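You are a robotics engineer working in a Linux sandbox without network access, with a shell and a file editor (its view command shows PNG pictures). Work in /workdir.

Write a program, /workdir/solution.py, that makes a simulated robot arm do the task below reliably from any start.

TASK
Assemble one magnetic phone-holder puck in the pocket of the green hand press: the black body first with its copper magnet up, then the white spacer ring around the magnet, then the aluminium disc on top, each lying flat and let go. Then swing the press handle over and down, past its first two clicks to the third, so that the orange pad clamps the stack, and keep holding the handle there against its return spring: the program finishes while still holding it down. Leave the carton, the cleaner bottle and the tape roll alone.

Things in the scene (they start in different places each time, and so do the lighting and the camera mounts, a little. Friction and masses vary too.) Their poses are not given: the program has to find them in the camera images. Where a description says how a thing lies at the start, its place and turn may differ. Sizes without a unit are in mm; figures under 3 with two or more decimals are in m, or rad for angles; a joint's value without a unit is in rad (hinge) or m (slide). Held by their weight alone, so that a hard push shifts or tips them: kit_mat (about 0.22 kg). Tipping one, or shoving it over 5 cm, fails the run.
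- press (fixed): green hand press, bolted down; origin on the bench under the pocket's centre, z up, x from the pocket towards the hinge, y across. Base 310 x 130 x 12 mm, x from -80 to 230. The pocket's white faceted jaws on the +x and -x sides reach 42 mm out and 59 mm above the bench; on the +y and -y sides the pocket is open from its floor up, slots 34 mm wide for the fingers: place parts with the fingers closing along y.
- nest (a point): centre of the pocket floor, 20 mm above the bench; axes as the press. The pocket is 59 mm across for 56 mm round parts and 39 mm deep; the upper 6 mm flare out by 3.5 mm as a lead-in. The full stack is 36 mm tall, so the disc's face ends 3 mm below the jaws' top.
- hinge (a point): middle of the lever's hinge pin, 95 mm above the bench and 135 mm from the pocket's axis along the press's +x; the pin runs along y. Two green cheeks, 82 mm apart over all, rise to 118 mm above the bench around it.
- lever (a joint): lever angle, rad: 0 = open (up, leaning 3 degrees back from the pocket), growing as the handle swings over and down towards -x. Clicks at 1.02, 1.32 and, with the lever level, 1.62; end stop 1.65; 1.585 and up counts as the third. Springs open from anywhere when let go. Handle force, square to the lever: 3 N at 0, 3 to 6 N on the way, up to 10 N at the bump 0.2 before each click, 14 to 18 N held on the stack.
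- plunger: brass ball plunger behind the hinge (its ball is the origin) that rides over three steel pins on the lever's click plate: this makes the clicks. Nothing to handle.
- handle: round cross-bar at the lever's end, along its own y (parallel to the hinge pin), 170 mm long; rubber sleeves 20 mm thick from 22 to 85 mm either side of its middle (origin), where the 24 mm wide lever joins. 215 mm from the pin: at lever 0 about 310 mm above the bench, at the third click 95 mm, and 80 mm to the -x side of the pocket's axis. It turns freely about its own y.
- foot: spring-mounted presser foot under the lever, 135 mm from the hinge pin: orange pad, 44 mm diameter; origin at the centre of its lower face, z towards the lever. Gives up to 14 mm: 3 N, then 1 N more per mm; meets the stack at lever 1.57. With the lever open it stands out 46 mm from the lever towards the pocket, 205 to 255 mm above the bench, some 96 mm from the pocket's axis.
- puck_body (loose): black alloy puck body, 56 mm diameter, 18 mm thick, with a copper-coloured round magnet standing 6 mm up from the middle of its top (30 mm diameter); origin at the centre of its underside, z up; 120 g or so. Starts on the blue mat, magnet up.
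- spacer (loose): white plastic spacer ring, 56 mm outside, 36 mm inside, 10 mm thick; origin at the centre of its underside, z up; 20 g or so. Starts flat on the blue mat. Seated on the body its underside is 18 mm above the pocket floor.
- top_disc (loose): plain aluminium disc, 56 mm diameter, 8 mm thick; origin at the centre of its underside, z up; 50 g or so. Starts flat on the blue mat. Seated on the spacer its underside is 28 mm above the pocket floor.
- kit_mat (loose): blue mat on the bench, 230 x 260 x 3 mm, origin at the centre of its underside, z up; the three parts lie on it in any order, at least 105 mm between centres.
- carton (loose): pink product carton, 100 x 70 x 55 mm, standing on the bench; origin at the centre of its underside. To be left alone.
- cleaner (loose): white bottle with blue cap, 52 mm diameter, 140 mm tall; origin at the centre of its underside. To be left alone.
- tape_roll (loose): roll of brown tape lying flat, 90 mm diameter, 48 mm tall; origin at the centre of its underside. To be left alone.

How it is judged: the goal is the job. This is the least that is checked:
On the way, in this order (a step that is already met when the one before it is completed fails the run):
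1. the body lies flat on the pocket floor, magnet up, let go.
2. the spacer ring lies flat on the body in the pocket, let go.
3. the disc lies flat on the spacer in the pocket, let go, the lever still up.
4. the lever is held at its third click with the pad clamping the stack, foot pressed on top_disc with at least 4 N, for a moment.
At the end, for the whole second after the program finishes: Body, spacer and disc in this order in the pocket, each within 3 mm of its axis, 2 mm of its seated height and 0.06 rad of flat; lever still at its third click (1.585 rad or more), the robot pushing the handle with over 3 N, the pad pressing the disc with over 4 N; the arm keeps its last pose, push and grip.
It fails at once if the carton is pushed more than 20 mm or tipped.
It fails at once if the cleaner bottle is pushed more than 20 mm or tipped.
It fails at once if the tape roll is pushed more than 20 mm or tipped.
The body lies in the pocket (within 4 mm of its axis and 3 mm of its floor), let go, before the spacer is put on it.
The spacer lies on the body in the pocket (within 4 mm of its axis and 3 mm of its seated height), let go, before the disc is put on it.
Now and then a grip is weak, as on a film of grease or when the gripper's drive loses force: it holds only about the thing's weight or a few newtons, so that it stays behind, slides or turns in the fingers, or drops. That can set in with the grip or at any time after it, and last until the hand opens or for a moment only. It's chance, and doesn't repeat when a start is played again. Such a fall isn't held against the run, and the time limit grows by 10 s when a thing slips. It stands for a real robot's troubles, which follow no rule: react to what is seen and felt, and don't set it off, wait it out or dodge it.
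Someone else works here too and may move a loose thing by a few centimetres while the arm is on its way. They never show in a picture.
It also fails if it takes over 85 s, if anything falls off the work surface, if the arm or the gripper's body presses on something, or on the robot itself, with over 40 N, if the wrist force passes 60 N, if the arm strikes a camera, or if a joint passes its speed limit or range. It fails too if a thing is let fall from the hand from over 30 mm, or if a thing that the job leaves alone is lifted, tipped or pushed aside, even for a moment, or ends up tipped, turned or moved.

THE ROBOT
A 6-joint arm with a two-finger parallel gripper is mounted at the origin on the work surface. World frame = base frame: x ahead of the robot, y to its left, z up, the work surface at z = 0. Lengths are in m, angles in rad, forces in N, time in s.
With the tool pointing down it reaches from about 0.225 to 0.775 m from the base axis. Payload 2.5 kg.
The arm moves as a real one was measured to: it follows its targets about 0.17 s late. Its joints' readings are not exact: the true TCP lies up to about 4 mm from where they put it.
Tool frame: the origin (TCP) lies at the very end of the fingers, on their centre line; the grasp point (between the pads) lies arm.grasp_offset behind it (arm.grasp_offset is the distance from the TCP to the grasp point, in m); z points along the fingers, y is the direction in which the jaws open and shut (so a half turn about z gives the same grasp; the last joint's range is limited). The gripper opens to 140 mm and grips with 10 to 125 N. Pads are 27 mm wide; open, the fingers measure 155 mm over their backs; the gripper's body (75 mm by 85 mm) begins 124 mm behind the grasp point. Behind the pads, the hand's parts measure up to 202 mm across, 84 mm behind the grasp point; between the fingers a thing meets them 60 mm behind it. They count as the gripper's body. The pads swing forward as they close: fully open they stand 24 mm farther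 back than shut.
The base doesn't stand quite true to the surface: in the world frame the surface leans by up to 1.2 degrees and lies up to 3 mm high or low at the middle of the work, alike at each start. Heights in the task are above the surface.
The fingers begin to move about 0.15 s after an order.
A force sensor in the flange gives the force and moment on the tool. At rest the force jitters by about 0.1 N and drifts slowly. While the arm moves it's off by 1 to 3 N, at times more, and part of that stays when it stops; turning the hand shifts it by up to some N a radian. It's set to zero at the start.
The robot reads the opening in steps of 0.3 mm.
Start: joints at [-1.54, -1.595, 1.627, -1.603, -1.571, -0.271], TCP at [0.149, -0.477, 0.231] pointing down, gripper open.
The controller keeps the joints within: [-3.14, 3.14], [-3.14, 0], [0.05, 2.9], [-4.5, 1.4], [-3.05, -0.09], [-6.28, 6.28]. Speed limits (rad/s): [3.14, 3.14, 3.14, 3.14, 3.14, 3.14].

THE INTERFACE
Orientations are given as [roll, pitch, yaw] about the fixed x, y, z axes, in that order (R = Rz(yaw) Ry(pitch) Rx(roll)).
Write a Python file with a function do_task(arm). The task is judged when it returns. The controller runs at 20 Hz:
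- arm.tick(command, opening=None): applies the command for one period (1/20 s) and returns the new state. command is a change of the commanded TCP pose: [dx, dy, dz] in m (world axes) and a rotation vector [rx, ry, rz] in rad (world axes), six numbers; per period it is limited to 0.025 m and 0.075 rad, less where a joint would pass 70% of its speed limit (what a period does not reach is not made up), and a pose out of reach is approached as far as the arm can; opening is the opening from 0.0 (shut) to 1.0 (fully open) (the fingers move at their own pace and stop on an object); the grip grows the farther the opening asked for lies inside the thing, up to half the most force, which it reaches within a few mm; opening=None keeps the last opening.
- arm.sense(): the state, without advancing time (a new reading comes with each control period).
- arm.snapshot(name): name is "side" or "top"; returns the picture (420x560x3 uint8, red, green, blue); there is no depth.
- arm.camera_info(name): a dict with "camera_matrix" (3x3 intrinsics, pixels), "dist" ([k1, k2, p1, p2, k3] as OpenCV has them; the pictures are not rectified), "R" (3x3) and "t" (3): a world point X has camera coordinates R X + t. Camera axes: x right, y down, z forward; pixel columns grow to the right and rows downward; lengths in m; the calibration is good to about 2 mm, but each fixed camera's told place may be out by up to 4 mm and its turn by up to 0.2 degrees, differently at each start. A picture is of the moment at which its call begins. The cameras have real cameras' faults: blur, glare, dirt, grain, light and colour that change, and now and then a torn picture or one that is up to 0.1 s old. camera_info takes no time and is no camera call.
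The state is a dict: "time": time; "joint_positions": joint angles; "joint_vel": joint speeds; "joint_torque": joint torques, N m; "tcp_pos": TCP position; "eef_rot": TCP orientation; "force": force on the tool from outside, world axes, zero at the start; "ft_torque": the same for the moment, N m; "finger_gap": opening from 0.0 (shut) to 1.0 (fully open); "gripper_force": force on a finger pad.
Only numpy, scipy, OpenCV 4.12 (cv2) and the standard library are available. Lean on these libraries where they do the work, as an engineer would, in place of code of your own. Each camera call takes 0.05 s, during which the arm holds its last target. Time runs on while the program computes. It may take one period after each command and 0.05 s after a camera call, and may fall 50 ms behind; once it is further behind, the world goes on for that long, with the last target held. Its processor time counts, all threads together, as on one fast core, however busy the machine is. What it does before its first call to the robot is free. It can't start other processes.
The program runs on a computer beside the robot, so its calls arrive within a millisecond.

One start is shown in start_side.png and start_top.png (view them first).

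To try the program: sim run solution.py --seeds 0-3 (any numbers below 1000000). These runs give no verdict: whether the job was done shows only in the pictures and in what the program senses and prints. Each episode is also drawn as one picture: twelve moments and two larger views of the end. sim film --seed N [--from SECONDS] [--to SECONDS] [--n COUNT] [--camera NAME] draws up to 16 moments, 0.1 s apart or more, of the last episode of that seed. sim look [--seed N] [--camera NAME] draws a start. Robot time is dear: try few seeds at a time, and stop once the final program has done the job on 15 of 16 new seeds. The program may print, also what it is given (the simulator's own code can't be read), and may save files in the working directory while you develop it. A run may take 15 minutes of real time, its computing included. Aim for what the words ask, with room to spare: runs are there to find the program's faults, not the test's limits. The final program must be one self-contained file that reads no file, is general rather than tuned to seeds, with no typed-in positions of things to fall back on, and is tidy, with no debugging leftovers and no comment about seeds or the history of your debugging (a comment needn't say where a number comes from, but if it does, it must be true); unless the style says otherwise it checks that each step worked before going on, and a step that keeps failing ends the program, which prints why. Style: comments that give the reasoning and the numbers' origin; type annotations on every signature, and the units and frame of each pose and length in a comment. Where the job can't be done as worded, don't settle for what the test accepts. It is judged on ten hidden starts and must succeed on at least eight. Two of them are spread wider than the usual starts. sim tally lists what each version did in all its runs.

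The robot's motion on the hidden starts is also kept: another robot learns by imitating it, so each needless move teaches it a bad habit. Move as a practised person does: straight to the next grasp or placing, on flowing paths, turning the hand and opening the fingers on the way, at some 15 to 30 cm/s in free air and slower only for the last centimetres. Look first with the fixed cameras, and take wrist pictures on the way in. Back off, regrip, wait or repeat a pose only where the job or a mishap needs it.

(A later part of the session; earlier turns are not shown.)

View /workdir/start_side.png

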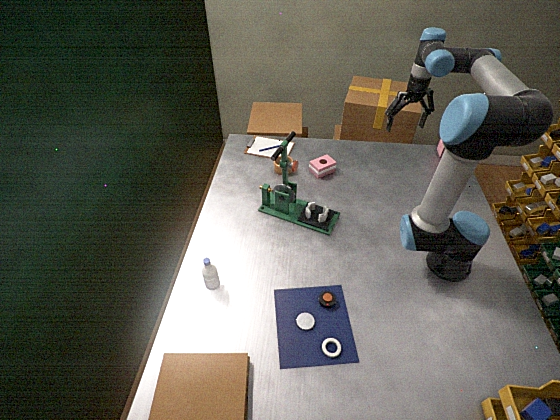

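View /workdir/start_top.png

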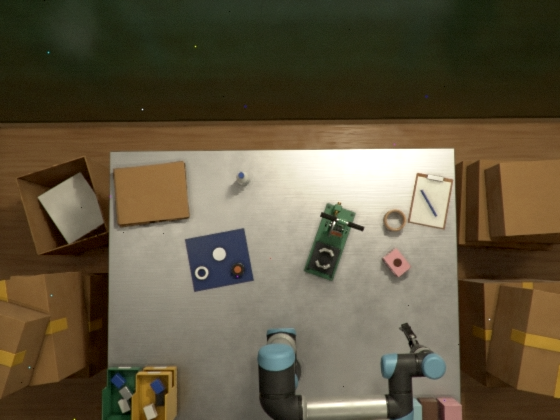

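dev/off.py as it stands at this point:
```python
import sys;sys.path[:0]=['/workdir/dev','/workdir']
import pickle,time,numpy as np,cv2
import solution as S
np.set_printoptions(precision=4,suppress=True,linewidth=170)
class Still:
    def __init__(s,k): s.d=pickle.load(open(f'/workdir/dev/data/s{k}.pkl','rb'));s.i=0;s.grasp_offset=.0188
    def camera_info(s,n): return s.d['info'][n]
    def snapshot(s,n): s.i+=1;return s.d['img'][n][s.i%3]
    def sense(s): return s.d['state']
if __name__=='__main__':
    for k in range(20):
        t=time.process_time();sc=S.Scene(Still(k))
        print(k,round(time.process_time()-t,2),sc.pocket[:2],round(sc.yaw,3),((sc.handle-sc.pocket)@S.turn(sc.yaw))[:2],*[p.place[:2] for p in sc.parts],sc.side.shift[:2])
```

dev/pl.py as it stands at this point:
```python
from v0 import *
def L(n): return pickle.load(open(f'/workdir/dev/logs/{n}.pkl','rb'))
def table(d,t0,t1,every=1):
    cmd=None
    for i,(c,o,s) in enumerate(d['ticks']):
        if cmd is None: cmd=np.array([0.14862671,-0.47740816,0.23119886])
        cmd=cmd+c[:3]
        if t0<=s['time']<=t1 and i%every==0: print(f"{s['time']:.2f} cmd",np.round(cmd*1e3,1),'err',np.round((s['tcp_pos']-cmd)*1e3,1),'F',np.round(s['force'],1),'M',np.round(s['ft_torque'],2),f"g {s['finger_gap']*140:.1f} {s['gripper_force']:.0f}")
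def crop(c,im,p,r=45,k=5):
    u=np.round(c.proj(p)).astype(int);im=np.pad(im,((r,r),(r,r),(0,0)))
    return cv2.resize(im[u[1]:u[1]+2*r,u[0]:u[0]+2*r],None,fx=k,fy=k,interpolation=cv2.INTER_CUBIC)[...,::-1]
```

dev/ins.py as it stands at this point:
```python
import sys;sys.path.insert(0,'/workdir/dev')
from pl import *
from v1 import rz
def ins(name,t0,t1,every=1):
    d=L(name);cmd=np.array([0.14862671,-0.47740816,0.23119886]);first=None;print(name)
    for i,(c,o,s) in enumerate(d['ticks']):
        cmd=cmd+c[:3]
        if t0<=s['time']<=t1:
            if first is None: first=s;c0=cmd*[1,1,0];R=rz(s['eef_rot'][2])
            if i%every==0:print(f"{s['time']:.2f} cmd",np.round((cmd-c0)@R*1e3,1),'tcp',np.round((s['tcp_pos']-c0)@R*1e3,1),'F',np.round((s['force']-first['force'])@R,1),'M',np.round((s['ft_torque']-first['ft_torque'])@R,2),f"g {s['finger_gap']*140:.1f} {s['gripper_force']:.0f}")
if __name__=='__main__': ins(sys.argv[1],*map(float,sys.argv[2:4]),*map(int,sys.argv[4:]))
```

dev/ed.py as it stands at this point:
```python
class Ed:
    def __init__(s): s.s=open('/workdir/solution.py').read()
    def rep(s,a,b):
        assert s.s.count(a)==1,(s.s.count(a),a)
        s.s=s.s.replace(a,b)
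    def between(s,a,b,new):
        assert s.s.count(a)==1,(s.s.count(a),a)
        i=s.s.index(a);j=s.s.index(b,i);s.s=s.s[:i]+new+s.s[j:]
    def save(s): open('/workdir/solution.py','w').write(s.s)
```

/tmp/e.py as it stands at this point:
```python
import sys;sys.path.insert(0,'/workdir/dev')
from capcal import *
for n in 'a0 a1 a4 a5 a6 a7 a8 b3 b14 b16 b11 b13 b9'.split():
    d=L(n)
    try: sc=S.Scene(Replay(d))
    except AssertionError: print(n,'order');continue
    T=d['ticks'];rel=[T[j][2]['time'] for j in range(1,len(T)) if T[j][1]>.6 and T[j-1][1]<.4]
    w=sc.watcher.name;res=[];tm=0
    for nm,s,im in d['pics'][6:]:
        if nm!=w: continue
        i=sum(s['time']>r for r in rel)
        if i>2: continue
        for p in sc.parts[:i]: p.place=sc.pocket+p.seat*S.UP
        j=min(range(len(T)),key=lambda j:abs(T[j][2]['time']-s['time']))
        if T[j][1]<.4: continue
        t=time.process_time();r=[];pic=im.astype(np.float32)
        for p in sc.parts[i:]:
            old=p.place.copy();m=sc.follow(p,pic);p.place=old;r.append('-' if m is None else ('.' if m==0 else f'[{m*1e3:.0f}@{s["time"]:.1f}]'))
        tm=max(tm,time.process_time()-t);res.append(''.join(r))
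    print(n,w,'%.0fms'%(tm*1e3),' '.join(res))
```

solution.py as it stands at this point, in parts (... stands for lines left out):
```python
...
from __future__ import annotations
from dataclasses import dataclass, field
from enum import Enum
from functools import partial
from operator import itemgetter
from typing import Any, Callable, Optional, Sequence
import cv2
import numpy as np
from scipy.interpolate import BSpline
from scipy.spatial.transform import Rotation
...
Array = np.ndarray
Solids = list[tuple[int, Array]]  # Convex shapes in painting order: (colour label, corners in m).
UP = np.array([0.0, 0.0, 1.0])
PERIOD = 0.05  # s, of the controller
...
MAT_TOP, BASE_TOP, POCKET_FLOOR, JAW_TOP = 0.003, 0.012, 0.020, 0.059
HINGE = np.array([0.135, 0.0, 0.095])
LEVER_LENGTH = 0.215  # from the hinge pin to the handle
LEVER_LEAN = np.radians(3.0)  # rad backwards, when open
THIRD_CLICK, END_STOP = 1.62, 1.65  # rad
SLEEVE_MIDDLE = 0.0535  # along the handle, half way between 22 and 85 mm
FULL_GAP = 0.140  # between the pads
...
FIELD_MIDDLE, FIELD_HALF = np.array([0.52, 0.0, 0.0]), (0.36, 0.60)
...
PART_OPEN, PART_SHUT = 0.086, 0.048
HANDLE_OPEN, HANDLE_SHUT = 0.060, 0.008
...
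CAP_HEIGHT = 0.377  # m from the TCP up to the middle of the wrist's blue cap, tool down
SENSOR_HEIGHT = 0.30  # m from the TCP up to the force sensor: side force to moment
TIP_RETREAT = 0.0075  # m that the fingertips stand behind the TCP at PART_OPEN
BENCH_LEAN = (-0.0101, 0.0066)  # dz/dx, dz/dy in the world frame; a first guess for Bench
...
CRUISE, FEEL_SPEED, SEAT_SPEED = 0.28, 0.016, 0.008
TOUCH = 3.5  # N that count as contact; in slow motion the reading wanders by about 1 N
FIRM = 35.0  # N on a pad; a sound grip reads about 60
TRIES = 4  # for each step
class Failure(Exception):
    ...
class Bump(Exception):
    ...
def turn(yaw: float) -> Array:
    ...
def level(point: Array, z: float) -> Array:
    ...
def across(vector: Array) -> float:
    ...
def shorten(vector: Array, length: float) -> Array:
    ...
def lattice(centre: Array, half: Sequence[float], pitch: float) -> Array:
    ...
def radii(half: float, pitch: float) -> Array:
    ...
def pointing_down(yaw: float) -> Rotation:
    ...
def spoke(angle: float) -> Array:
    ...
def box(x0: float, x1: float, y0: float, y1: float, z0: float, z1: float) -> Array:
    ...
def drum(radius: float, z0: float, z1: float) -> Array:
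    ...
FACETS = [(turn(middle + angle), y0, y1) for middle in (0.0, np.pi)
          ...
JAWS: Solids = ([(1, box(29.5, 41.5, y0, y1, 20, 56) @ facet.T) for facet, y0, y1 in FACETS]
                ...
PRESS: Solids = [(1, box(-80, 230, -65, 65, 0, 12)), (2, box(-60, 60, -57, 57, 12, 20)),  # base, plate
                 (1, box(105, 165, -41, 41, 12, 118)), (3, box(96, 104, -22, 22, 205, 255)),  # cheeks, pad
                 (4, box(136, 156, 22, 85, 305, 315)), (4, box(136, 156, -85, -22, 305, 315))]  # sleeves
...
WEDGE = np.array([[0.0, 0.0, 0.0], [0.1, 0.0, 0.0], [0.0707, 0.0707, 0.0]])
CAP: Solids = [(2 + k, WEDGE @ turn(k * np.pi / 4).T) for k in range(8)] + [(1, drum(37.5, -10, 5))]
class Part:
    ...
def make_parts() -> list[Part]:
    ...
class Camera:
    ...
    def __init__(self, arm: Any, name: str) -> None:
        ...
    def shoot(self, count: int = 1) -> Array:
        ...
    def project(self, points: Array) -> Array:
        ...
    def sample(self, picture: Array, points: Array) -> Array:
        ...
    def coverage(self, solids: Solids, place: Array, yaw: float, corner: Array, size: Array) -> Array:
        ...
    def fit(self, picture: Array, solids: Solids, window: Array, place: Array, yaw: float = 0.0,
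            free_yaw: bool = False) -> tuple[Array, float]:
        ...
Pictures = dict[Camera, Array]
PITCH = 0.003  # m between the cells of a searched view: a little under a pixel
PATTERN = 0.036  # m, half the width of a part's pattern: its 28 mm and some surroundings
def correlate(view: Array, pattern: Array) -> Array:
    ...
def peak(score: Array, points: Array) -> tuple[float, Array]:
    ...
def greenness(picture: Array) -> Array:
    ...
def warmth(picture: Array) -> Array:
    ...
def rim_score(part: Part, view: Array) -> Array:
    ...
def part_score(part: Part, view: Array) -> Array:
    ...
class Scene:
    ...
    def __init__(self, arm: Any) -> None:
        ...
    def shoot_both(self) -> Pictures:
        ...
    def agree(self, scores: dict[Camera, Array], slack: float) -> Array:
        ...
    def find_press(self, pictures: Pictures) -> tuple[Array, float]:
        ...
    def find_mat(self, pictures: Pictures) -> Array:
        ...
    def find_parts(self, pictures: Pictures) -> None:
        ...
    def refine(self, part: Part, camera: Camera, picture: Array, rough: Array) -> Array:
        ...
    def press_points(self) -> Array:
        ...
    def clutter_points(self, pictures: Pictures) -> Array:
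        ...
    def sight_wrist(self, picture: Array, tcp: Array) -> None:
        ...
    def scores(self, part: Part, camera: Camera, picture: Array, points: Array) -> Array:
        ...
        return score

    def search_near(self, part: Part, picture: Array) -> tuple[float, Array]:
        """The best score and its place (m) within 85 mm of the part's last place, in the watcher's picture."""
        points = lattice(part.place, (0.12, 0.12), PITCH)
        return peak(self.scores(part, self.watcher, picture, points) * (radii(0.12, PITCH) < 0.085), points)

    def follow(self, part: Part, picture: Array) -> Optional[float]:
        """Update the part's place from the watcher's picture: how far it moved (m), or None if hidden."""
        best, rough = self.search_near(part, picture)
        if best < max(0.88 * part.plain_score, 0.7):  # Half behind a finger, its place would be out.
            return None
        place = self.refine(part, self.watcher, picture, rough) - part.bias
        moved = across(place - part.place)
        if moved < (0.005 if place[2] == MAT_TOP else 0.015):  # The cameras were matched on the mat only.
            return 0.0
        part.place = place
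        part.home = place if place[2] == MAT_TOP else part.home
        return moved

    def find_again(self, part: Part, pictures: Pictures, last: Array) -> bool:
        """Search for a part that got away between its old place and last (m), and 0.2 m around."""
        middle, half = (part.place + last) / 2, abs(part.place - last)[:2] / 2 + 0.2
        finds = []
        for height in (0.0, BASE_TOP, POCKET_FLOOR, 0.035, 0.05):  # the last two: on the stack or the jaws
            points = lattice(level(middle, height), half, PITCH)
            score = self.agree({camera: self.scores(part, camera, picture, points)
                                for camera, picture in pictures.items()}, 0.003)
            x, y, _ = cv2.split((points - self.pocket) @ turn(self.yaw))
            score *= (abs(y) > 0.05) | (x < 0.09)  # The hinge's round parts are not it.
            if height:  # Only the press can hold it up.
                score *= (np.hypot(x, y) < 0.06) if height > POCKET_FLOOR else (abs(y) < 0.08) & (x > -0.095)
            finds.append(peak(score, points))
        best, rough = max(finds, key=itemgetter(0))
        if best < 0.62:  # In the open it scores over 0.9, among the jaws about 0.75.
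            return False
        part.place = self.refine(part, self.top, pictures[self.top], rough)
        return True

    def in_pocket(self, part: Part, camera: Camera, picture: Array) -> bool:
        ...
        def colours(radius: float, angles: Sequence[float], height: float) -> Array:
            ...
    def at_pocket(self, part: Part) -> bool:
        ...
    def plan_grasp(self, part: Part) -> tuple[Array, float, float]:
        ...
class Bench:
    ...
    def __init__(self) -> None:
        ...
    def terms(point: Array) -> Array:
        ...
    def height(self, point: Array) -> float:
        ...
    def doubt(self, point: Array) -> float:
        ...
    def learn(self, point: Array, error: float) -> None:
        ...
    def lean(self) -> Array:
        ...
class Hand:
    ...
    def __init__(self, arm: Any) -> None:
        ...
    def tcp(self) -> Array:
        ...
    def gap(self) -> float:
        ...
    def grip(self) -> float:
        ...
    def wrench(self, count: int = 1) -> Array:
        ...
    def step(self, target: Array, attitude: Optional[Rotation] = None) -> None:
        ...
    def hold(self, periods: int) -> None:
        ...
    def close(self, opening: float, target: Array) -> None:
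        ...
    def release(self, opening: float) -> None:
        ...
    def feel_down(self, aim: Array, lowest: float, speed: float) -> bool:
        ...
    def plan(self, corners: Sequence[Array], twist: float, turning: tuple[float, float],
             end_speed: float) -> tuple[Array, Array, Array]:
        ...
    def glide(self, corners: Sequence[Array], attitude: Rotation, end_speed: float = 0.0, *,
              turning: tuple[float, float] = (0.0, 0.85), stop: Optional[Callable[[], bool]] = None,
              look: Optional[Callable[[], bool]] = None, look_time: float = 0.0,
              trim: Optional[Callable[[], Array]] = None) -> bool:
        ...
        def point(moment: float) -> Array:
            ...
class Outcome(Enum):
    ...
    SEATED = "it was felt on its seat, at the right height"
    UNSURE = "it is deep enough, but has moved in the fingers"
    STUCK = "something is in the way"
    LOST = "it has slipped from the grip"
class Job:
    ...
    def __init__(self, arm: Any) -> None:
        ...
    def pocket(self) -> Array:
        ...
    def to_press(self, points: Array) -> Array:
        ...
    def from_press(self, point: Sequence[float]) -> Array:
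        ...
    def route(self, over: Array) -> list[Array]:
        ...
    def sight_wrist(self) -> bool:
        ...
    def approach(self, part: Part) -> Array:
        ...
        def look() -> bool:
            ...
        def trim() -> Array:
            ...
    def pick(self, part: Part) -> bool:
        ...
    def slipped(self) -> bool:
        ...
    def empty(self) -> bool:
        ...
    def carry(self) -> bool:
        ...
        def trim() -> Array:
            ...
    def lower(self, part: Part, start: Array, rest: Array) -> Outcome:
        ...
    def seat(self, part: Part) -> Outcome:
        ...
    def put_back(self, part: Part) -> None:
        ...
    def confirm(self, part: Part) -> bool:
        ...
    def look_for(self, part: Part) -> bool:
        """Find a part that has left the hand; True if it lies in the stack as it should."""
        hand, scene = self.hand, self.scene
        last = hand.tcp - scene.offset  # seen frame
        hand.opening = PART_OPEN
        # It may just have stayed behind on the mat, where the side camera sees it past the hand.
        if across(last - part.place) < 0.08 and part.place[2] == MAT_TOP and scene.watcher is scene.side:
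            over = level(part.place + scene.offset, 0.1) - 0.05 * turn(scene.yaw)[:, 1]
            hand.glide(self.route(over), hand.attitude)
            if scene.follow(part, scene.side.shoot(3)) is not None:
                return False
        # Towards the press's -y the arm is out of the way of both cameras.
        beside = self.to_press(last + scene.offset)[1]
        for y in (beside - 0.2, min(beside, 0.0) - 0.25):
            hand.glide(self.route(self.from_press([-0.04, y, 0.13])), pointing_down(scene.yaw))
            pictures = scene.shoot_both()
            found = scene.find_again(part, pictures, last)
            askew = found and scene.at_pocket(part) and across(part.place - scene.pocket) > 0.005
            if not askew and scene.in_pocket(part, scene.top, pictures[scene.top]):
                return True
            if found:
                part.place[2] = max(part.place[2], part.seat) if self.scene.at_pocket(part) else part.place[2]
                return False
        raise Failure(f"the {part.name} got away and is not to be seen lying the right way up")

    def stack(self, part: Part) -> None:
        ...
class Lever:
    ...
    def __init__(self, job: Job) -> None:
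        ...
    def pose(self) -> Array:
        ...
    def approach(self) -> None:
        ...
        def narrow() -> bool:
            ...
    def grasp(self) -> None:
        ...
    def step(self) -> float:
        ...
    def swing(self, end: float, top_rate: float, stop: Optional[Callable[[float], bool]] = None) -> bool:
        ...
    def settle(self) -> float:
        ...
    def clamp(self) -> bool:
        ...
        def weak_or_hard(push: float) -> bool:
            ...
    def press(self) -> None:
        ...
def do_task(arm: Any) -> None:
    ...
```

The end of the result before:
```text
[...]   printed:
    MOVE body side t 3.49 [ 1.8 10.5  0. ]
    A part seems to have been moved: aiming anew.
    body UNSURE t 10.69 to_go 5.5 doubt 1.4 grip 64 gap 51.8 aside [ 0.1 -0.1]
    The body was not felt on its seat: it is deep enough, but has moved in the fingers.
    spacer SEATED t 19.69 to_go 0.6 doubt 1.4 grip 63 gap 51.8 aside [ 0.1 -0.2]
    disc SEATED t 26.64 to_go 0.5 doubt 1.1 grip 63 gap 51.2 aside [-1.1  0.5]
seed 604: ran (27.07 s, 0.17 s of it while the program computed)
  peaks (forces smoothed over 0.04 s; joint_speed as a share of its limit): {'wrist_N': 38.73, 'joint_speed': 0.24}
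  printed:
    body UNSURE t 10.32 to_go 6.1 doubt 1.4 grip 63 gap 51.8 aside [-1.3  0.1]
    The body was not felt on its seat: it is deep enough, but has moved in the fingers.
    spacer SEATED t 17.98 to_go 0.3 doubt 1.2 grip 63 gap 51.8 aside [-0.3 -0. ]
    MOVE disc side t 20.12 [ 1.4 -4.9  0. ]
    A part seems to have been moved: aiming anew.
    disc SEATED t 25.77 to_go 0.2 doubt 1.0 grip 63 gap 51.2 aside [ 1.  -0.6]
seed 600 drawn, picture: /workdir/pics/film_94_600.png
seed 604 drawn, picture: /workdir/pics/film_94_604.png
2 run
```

```bash
cd /workdir && cat > /tmp/j.py <<'E'
import sys;sys.path.insert(0,'/workdir/dev')
from off import *
from pl import L
tiles=[]
for n in ('e600','e604'):
    d=L(n);print(n,[(round(s['time'],2),round(s['finger_gap']*140,1),round(s['gripper_force'])) for c,o,s in d['ticks'] if o<.4 and s['time']<11 and s['gripper_force']<58])
    for t,nm,old,new,pic,u in d['notes']:
        u=u.round().astype(int)
        first=[im for c,s,im in d['pics'] if c=='side'][0]
        for im in(first,pic): tiles.append(cv2.resize(im[u[1]-35:u[1]+25,u[0]-30:u[0]+30],None,fx=7,fy=7,interpolation=cv2.INTER_CUBIC))
cv2.imwrite('/tmp/a.png',np.hstack(tiles)[...,::-1])
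E
python3 /tmp/j.py; python3 dev/ins.py e600 4.8 7 1
```

View /tmp/a.png

```text
e600 [(5.59, 86.1, 12), (5.64, 86.1, 0), (5.69, 86.1, 0), (5.74, 76.0, 1), (5.79, 63.6, 1), (8.19, 55.1, 12), (8.24, 55.4, 7)]
e604 [(5.08, 86.1, 6), (5.12, 86.1, 0), (5.17, 86.1, 0), (5.22, 76.0, 0), (5.28, 63.6, 0), (5.33, 52.5, 58), (7.67, 53.1, 49), (7.72, 54.8, 16), (7.78, 55.1, 13), (7.83, 55.1, 12)]
e600
4.84 cmd [0.  0.  3.9] tcp [ 0.  -0.1 14.6] F [0. 0. 0.] M [0. 0. 0.] g 86.1 0
4.99 cmd [0.1 0.1 3.1] tcp [-0.1 -0.   6.1] F [-0.1 -1.3  0.4] M [0.   0.02 0.  ] g 86.1 0
5.04 cmd [0.1 0.1 2.3] tcp [-0.1 -0.   5. ] F [ 0.6 -0.8  0.6] M [ 0.    0.01 -0.  ] g 86.1 0
5.09 cmd [0.1 0.1 1.5] tcp [-0.   0.   4.1] F [-0.5 -0.5 -0.1] M [0.   0.02 0.  ] g 86.1 0
5.14 cmd [0.1 0.1 0.7] tcp [0.  0.  3.2] F [-0.6 -0.7  0. ] M [ 0.    0.01 -0.  ] g 86.1 0
5.19 cmd [ 0.1  0.1 -0.1] tcp [0.  0.  2.4] F [ 0.  -0.3  0.8] M [-0.    0.01 -0.  ] g 86.1 0
5.24 cmd [ 0.1  0.1 -0.9] tcp [0.1 0.  1.6] F [ 0.1 -1.   0.3] M [0.   0.01 0.01] g 86.1 0
5.29 cmd [ 0.1  0.1 -1.7] tcp [0.1 0.1 0.8] F [ 0.  -0.7  0.8] M [0.01 0.   0.  ] g 86.1 0
5.34 cmd [ 0.1  0.1 -2.5] tcp [0.1 0.1 0. ] F [-0.1 -0.7  1.3] M [-0.01  0.01  0.  ] g 86.1 0
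5.39 cmd [ 0.1  0.1 -3.3] tcp [ 0.1  0.1 -0.8] F [-0.2 -0.9  0.4] M [-0.    0.01  0.  ] g 86.1 0
5.44 cmd [ 0.1  0.1 -4.1] tcp [ 0.1  0.1 -1.6] F [-0.1 -0.9  0. ] M [-0.  0.  0.] g 86.1 0
5.49 cmd [ 0.1  0.1 -4.9] tcp [ 0.1  0.1 -2.4] F [-0.1 -1.1  0.4] M [0. 0. 0.] g 86.1 0
5.54 cmd [ 0.1  0.1 -5.7] tcp [ 0.3  0.1 -2.9] F [-3.7 -1.6 19.4] M [-0.16  1.41  0.22] g 86.1 10
5.59 cmd [0.1 0.1 4.6] tcp [ 1.   0.3 -3. ] F [-3.5 -0.9 24.2] M [-0.19  1.3   0.3 ] g 86.1 12
5.64 cmd [0.1 0.1 4.6] tcp [ 0.6  0.2 -2.3] F [-0.6 -0.8 -1.4] M [-0.02  0.07  0.  ] g 86.1 0
5.69 cmd [0.1 0.1 4.6] tcp [ 0.1  0.1 -0.4] F [-0.9 -0.9 -0.2] M [0.   0.04 0.  ] g 86.1 0
5.74 cmd [0.1 0.1 4.6] tcp [0.2 0.1 1.6] F [-0.4 -0.4  1.1] M [-0.38  0.07 -0.01] g 76.0 1
5.79 cmd [0.1 0.1 4.6] tcp [0.2 0.1 2.9] F [-0.  -0.8  0.8] M [-0.16  0.04 -0.  ] g 63.6 1
5.84 cmd [0.1 0.1 4.6] tcp [0.3 0.1 3.8] F [-2.6 -2.1 14.2] M [-0.21  0.76  0.02] g 52.5 59
5.89 cmd [0.1 0.  5.9] tcp [0.3 0.1 4.3] F [-0.  -0.9 -1. ] M [0.01 0.04 0.  ] g 52.2 63
5.94 cmd [ 0.1 -0.   8.1] tcp [0.  0.  4.5] F [ 0.3 -1.  -1.7] M [0.01 0.03 0.  ] g 52.2 63
5.99 cmd [ 0.  -0.5 12.5] tcp [-0.1 -0.   5.3] F [-0.4 -0.7 -2.1] M [ 0.03  0.01 -0.  ] g 52.2 63
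6.04 cmd [-0.1 -1.7 18.5] tcp [-0.2 -0.2  7. ] F [-0.2 -0.1 -1.4] M [ 0.04  0.01 -0.  ] g 52.2 63
6.09 cmd [-0.2 -4.2 25.9] tcp [-0.2 -0.5  9.8] F [-0.1 -1.  -1.5] M [0.08 0.01 0.  ] g 52.2 63
6.14 cmd [-0.5 -8.8 34.4] tcp [-0.3 -1.3 14.1] F [ 0.5 -1.  -2.1] M [ 0.12  0.01 -0.01] g 52.2 63
6.19 cmd [ -1.  -15.9  43.2] tcp [-0.4 -3.1 19.8] F [ 0.5  0.8 -2.2] M [0.15 0.01 0.01] g 52.2 63
6.24 cmd [ -1.7 -25.8  51.8] tcp [-0.5 -6.4 26.7] F [ 1.5  1.9 -1.8] M [ 0.18  0.   -0.  ] g 52.2 63
6.29 cmd [ -2.5 -37.6  59.3] tcp [ -0.7 -11.5  34.4] F [-0.4  1.7 -0.9] M [0.2  0.01 0.  ] g 52.2 63
6.34 cmd [ -3.4 -50.1  65.4] tcp [ -1.  -18.7  42.3] F [0.1 1.9 0.2] M [0.17 0.   0.  ] g 52.2 63
6.39 cmd [ -4.3 -63.1  70.5] tcp [ -1.4 -27.9  50. ] F [0.3 0.5 0.2] M [ 0.14  0.01 -0.  ] g 52.2 63
6.44 cmd [ -5.2 -76.5  74.6] tcp [ -2.  -38.5  57. ] F [-0.5  0.3 -0.3] M [0.1  0.02 0.  ] g 52.2 63
6.49 cmd [ -6.1 -90.   78.1] tcp [ -2.7 -50.3  63.1] F [ 0.3 -0.9 -0.5] M [ 0.07  0.01 -0.  ] g 52.2 63
6.54 cmd [  -7.1 -103.7   81. ] tcp [ -3.5 -62.7  68.3] F [ 0.9 -0.7 -0.7] M [0.05 0.02 0.  ] g 52.2 63
6.59 cmd [  -8.  -117.4   83.5] tcp [ -4.3 -75.6  72.8] F [1.1 1.2 0.2] M [ 0.02  0.   -0.  ] g 52.2 63
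6.64 cmd [  -9.  -131.2   85.5] tcp [ -5.2 -88.9  76.6] F [0.3 1.6 1.1] M [ 0.01  0.01 -0.  ] g 52.2 63
6.69 cmd [  -9.9 -145.1   87.2] tcp [  -6.1 -102.4   79.7] F [-0.6  0.9 -0.3] M [ 0.02  0.03 -0.  ] g 52.2 63
6.74 cmd [ -10.9 -159.    88.6] tcp [  -7.1 -116.    82.4] F [-1.2 -0.2 -0.4] M [0.02 0.03 0.01] g 52.2 63
6.79 cmd [ -11.8 -172.9   89.8] tcp [  -8.  -129.7   84.6] F [-0.1 -0.4 -1.2] M [ 0.    0.02 -0.  ] g 52.2 63
6.84 cmd [ -12.8 -186.8   90.9] tcp [  -9.  -143.5   86.4] F [ 0.7 -0.   0.4] M [ 0.01  0.01 -0.  ] g 52.2 63
6.89 cmd [ -13.8 -200.7   92. ] tcp [  -9.9 -157.3   88. ] F [0.  1.  1.3] M [-0.    0.02  0.  ] g 52.2 63
6.94 cmd [ -14.7 -214.7   93. ] tcp [ -10.9 -171.2   89.3] F [-0.5  0.2 -1.1] M [0.   0.02 0.01] g 52.2 63
6.99 cmd [ -15.7 -228.6   93.9] tcp [ -11.8 -185.1   90.6] F [ 0.5 -1.1 -0.1] M [ 0.01  0.02 -0.  ] g 52.2 63
```

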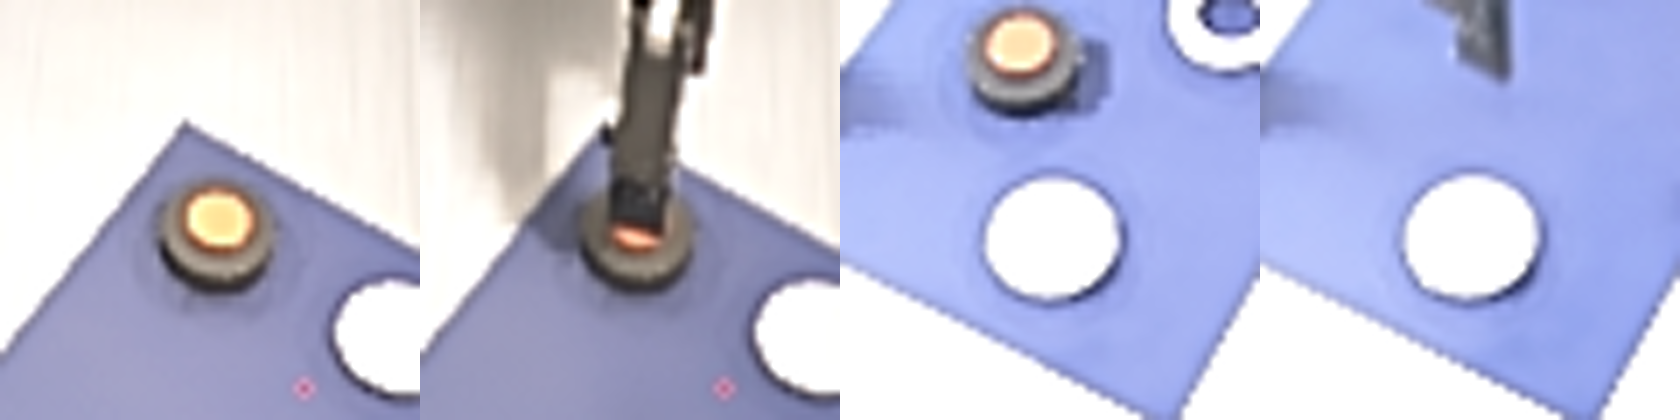

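```bash
cd /workdir && python3 - <<'E'
import sys;sys.path.insert(0,'dev')
from ed import Ed
e=Ed()
e.between("    def follow(self","    def find_again",'''    def follow(self, part: Part, picture: Array, least: float = 0.015) -> Optional[float]:
        """Update the part's place from the watcher's picture: how far it moved (m), or None if hidden.

        Moves under least (m) are ignored: a finger coming into the line of sight feigns about 10 mm.
        """
        best, rough = self.search_near(part, picture)
        if best < max(0.88 * part.plain_score, 0.7):
            return None
        place = self.refine(part, self.watcher, picture, rough) - part.bias
        moved = across(place - part.place)
        if moved < least:
            return 0.0
        part.place = place
        part.home = place if place[2] == MAT_TOP else part.home
        return moved

''')
e.rep("scene.follow(part, scene.side.shoot(3)) is not None","scene.follow(part, scene.side.shoot(3), least=0.003) is not None")
e.save()
E
python3 /tmp/e.py | grep -c '\['; awk 'length>120' solution.py; md5sum solution.py; sim run solution.py --seeds 700-705 | grep -v drawn
```

```text
0
ca774720c0a62e27297d054e3034d678  solution.py
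seed 700: ran (30.95 s, 0.2 s of it while the program computed)
  peaks (forces smoothed over 0.04 s; joint_speed as a share of its limit): {'wrist_N': 15.8, 'joint_speed': 0.42}
  printed:
    Done: the stack is clamped and the handle held at its third click.
seed 701: ran (29.95 s, 0.2 s of it while the program computed)
  peaks (forces smoothed over 0.04 s; joint_speed as a share of its limit): {'wrist_N': 20.44, 'joint_speed': 0.38}
  printed:
    Done: the stack is clamped and the handle held at its third click.
seed 702: ran (35.0 s, 0.2 s of it while the program computed)
  peaks (forces smoothed over 0.04 s; joint_speed as a share of its limit): {'wrist_N': 22.61, 'joint_speed': 0.39}
  printed:
    Done: the stack is clamped and the handle held at its third click.
seed 703: ran (36.03 s, 0.23 s of it while the program computed)
  peaks (forces smoothed over 0.04 s; joint_speed as a share of its limit): {'wrist_N': 23.91, 'joint_speed': 0.39}
  printed:
    The spacer was not felt on its seat: it is deep enough, but has moved in the fingers.
    Done: the stack is clamped and the handle held at its third click.
seed 704: ran (34.23 s, 0.18 s of it while the program computed)
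  peaks (forces smoothed over 0.04 s; joint_speed as a share of its limit): {'wrist_N': 17.43, 'joint_speed': 0.39}
  printed:
    Done: the stack is clamped and the handle held at its third click.
seed 705: ran (33.66 s, 0.21 s of it while the program computed)
  peaks (forces smoothed over 0.04 s; joint_speed as a share of its limit): {'wrist_N': 21.8, 'joint_speed': 0.4}
  printed:
    Done: the stack is clamped and the handle held at its third click.
6 run
```

```bash
cd /workdir && sim run solution.py --seeds 706-710 | grep -v drawn
```

```text
seed 706: ran (34.42 s, 0.22 s of it while the program computed)
  peaks (forces smoothed over 0.04 s; joint_speed as a share of its limit): {'wrist_N': 26.64, 'joint_speed': 0.42}
  printed:
    The body was not felt on its seat: it is deep enough, but has moved in the fingers.
    Done: the stack is clamped and the handle held at its third click.
seed 707: ran (32.05 s, 0.2 s of it while the program computed)
  peaks (forces smoothed over 0.04 s; joint_speed as a share of its limit): {'wrist_N': 21.56, 'joint_speed': 0.41}
  printed:
    Done: the stack is clamped and the handle held at its third click.
seed 708: ran (34.22 s, 0.22 s of it while the program computed)
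  peaks (forces smoothed over 0.04 s; joint_speed as a share of its limit): {'wrist_N': 24.5, 'joint_speed': 0.41}
  printed:
    The body was not felt on its seat: it is deep enough, but has moved in the fingers.
    Done: the stack is clamped and the handle held at its third click.
seed 709: ran (32.02 s, 0.22 s of it while the program computed)
  peaks (forces smoothed over 0.04 s; joint_speed as a share of its limit): {'wrist_N': 23.16, 'joint_speed': 0.42}
  printed:
    The spacer was not felt on its seat: it is deep enough, but has moved in the fingers.
    Done: the stack is clamped and the handle held at its third click.
seed 710: ran (31.41 s, 0.21 s of it while the program computed)
  peaks (forces smoothed over 0.04 s; joint_speed as a share of its limit): {'wrist_N': 22.63, 'joint_speed': 0.38}
  printed:
    Done: the stack is clamped and the handle held at its third click.
5 run
```

```bash
cd /workdir && sim run solution.py --seeds 711-715 | grep -v drawn; sim tally; md5sum solution.py; ls -t pics | head -16
```

```text
seed 711: ran (31.76 s, 0.21 s of it while the program computed)
  peaks (forces smoothed over 0.04 s; joint_speed as a share of its limit): {'wrist_N': 19.84, 'joint_speed': 0.4}
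  printed:
    Done: the stack is clamped and the handle held at its third click.
seed 712: ran (33.72 s, 0.17 s of it while the program computed)
  peaks (forces smoothed over 0.04 s; joint_speed as a share of its limit): {'wrist_N': 27.06, 'joint_speed': 0.39}
  printed:
    The body was not felt on its seat: it is deep enough, but has moved in the fingers.
    Done: the stack is clamped and the handle held at its third click.
seed 713: ran (32.73 s, 0.18 s of it while the program computed)
  peaks (forces smoothed over 0.04 s; joint_speed as a share of its limit): {'wrist_N': 18.52, 'joint_speed': 0.42}
  printed:
    Done: the stack is clamped and the handle held at its third click.
seed 714: ran (36.56 s, 0.21 s of it while the program computed)
  peaks (forces smoothed over 0.04 s; joint_speed as a share of its limit): {'wrist_N': 23.48, 'joint_speed': 0.39}
  printed:
    Done: the stack is clamped and the handle held at its third click.
seed 715: ran (33.1 s, 0.2 s of it while the program computed)
  peaks (forces smoothed over 0.04 s; joint_speed as a share of its limit): {'wrist_N': 25.25, 'joint_speed': 0.42}
  printed:
    The spacer was not felt on its seat: it is deep enough, but has moved in the fingers.
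    Done: the stack is clamped and the handle held at its third click.
5 run
version 1, dev/grab.py: 1 runs, on seeds 0; peak wrist force 0 N, highest fall 0 mm, largest shift of a thing to be left alone 0 mm
version 2, dev/grab.py: 40 runs, on seeds 1-19,104,211,213,217,220,239,241,243,247-248,265,267,278,282,286,296,301,320,323,332-333; peak wrist force 0 N, highest fall 0 mm, largest shift of a thing to be left alone 0 mm
version 3, dev/ex1.py: 1 runs, on seeds 2; peak wrist force 15 N, highest fall 0 mm, largest shift of a thing to be left alone 0 mm
version 4, dev/run.py: 19 runs, on seeds 0-1,3-9,11,13-14,16,104,243,301; peak wrist force 62 N, highest fall 0 mm, largest shift of a thing to be left alone 2 mm
version 5, dev/inj.py: 5 runs, on seeds 10,12-13,15; peak wrist force 67 N, highest fall 70 mm, largest shift of a thing to be left alone 2 mm
version 6, solution.py: 6 runs, on seeds 100-105; peak wrist force 30 N, highest fall 0 mm, largest shift of a thing to be left alone 2 mm
version 7, solution.py: 4 runs, on seeds 400-403; peak wrist force 28 N, highest fall 0 mm, largest shift of a thing to be left alone 3 mm
version 8, solution.py: 10 runs, on seeds 500-509; peak wrist force 41 N, highest fall 0 mm, largest shift of a thing to be left alone 2 mm
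version 9, dev/run2.py: 1 runs, on seeds 507; peak wrist force 28 N, highest fall 0 mm, largest shift of a thing to be left alone 2 mm
version 10, solution.py: 5 runs, on seeds 600-604; peak wrist force 42 N, highest fall 0 mm, largest shift of a thing to be left alone 3 mm
version 11, dev/run3.py: 2 runs, on seeds 600,604; peak wrist force 39 N, highest fall 0 mm, largest shift of a thing to be left alone 3 mm
version 12, solution.py as it stands: 16 runs, on seeds 700-715; peak wrist force 27 N, highest fall 0 mm, largest shift of a thing to be left alone 2 mm
ca774720c0a62e27297d054e3034d678  solution.py
film_110_715.png
film_110_714.png
film_110_713.png
film_110_712.png
film_110_711.png
film_105_710.png
film_105_709.png
film_105_708.png
film_105_707.png
film_105_706.png
film_100_705.png
film_100_704.png
film_100_703.png
film_100_702.png
film_100_701.png
film_100_700.png
```

```bash
cd /workdir && python3 - <<'E'
import cv2,glob,numpy as np
t=[]
for s in range(700,716):
    im=cv2.imread(glob.glob(f'pics/film_*_{s}.png')[0])
    c=cv2.resize(im[800:1080,780:1100],None,fx=1.5,fy=1.5,interpolation=cv2.INTER_CUBIC);cv2.putText(c,str(s),(5,22),0,.8,(0,255,255),2);t.append(c)
cv2.imwrite('/tmp/a.png',np.vstack([np.hstack(t[i:i+4]) for i in range(0,16,4)]))
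E
```

View /tmp/a.png

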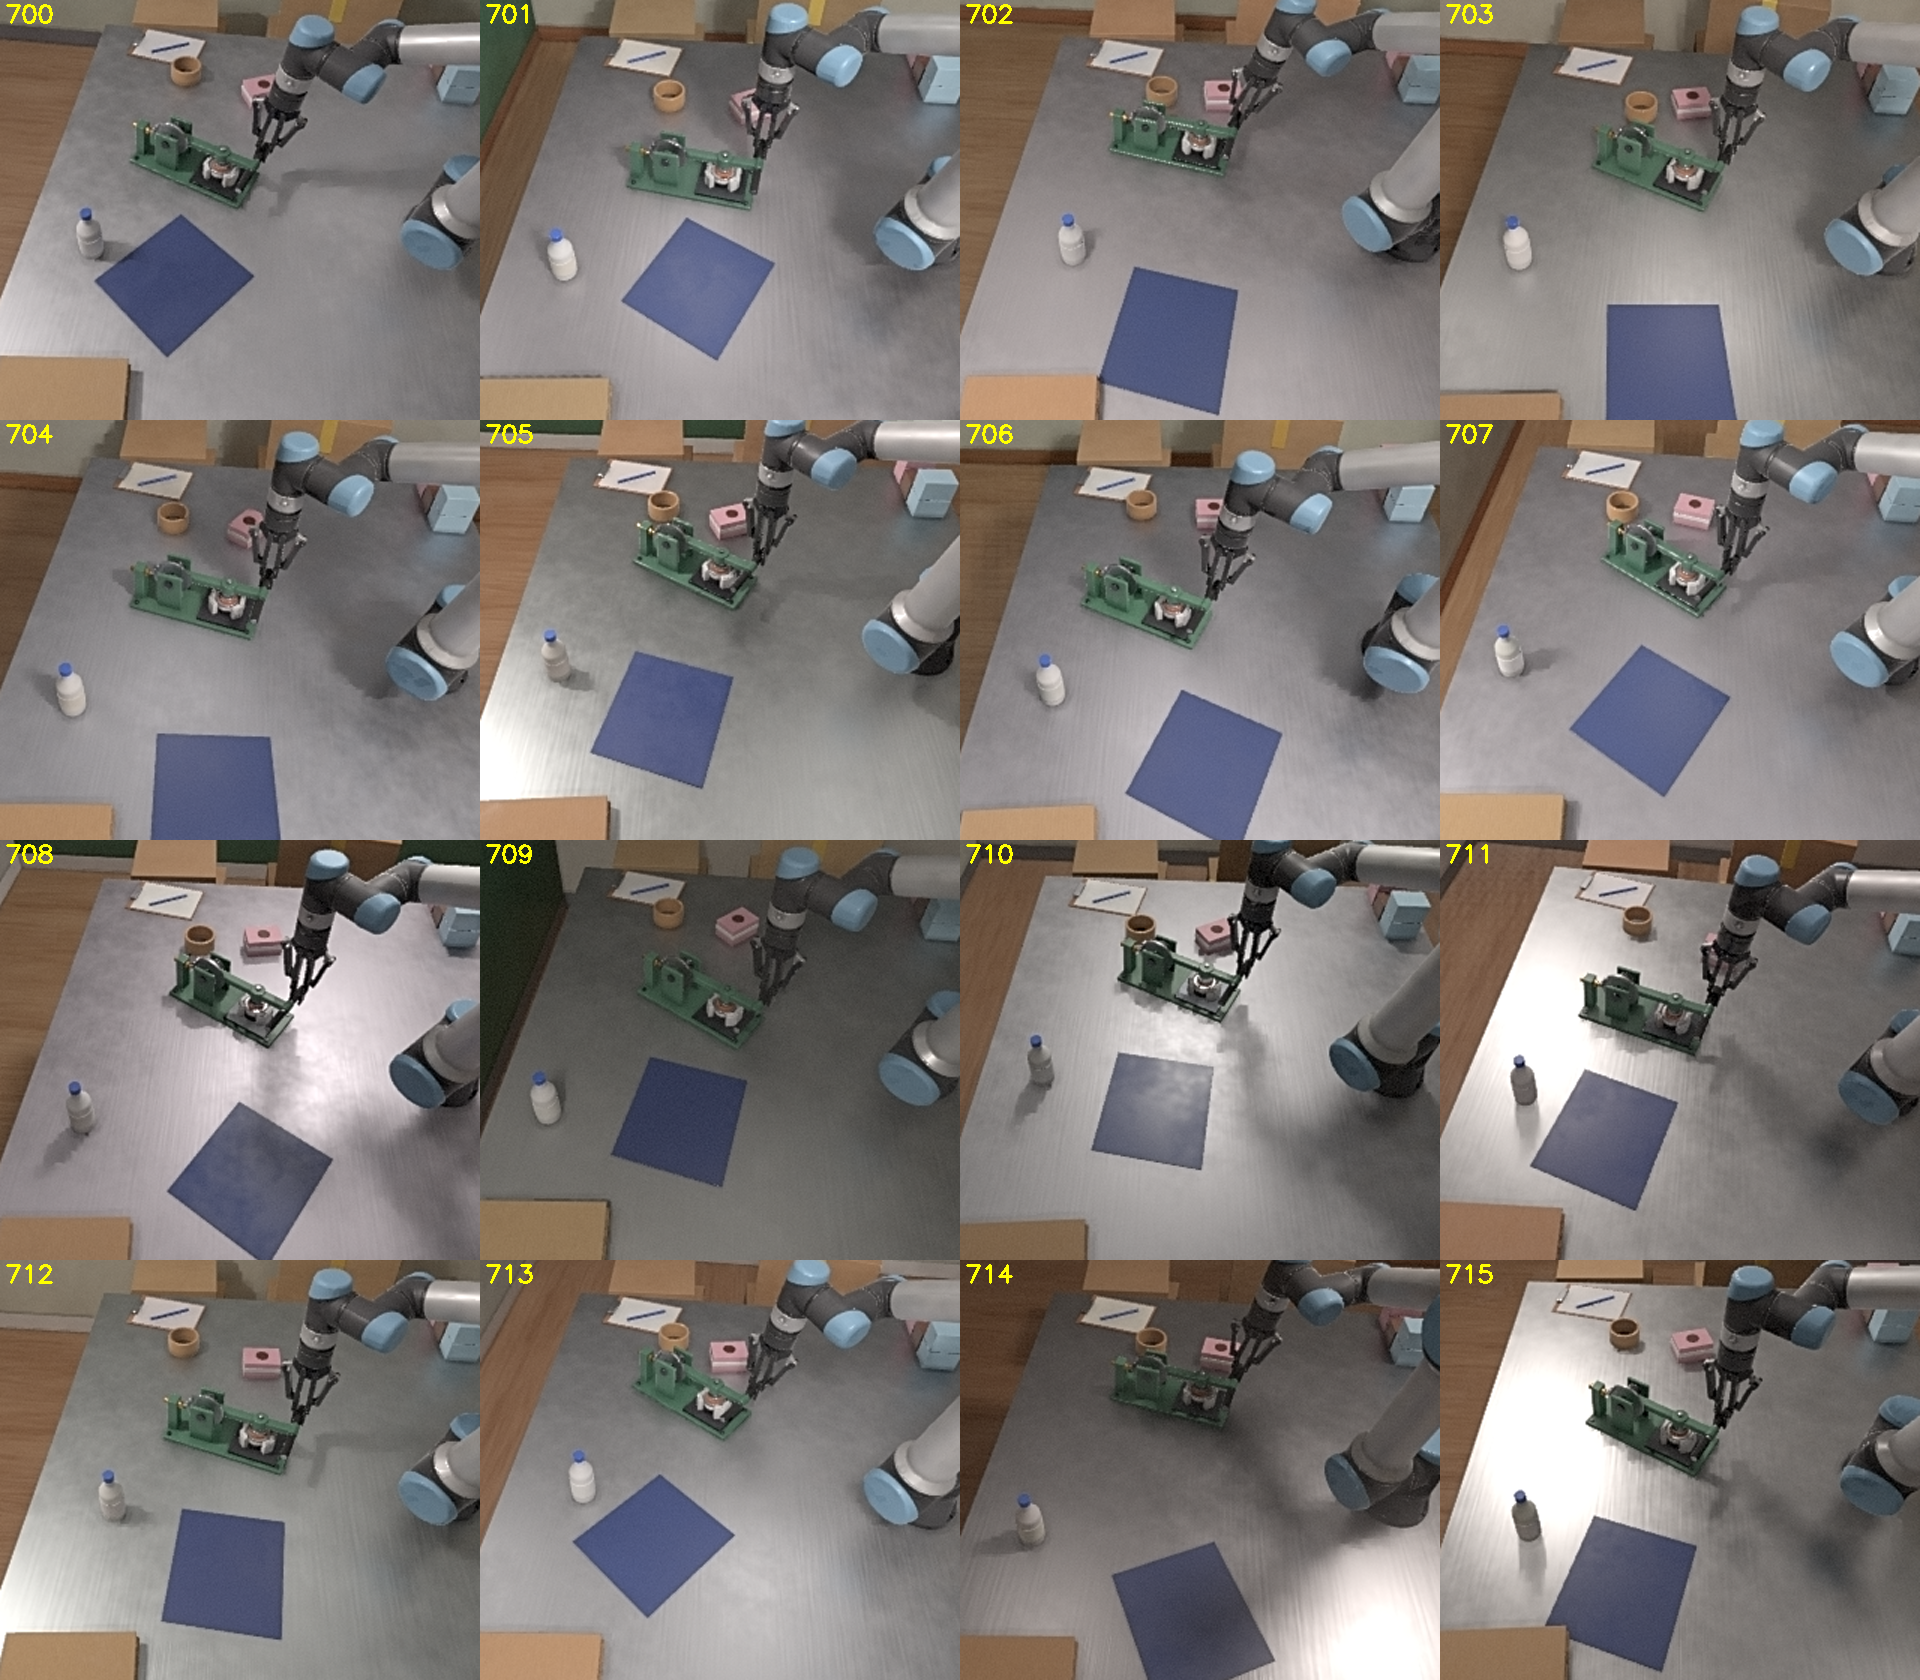

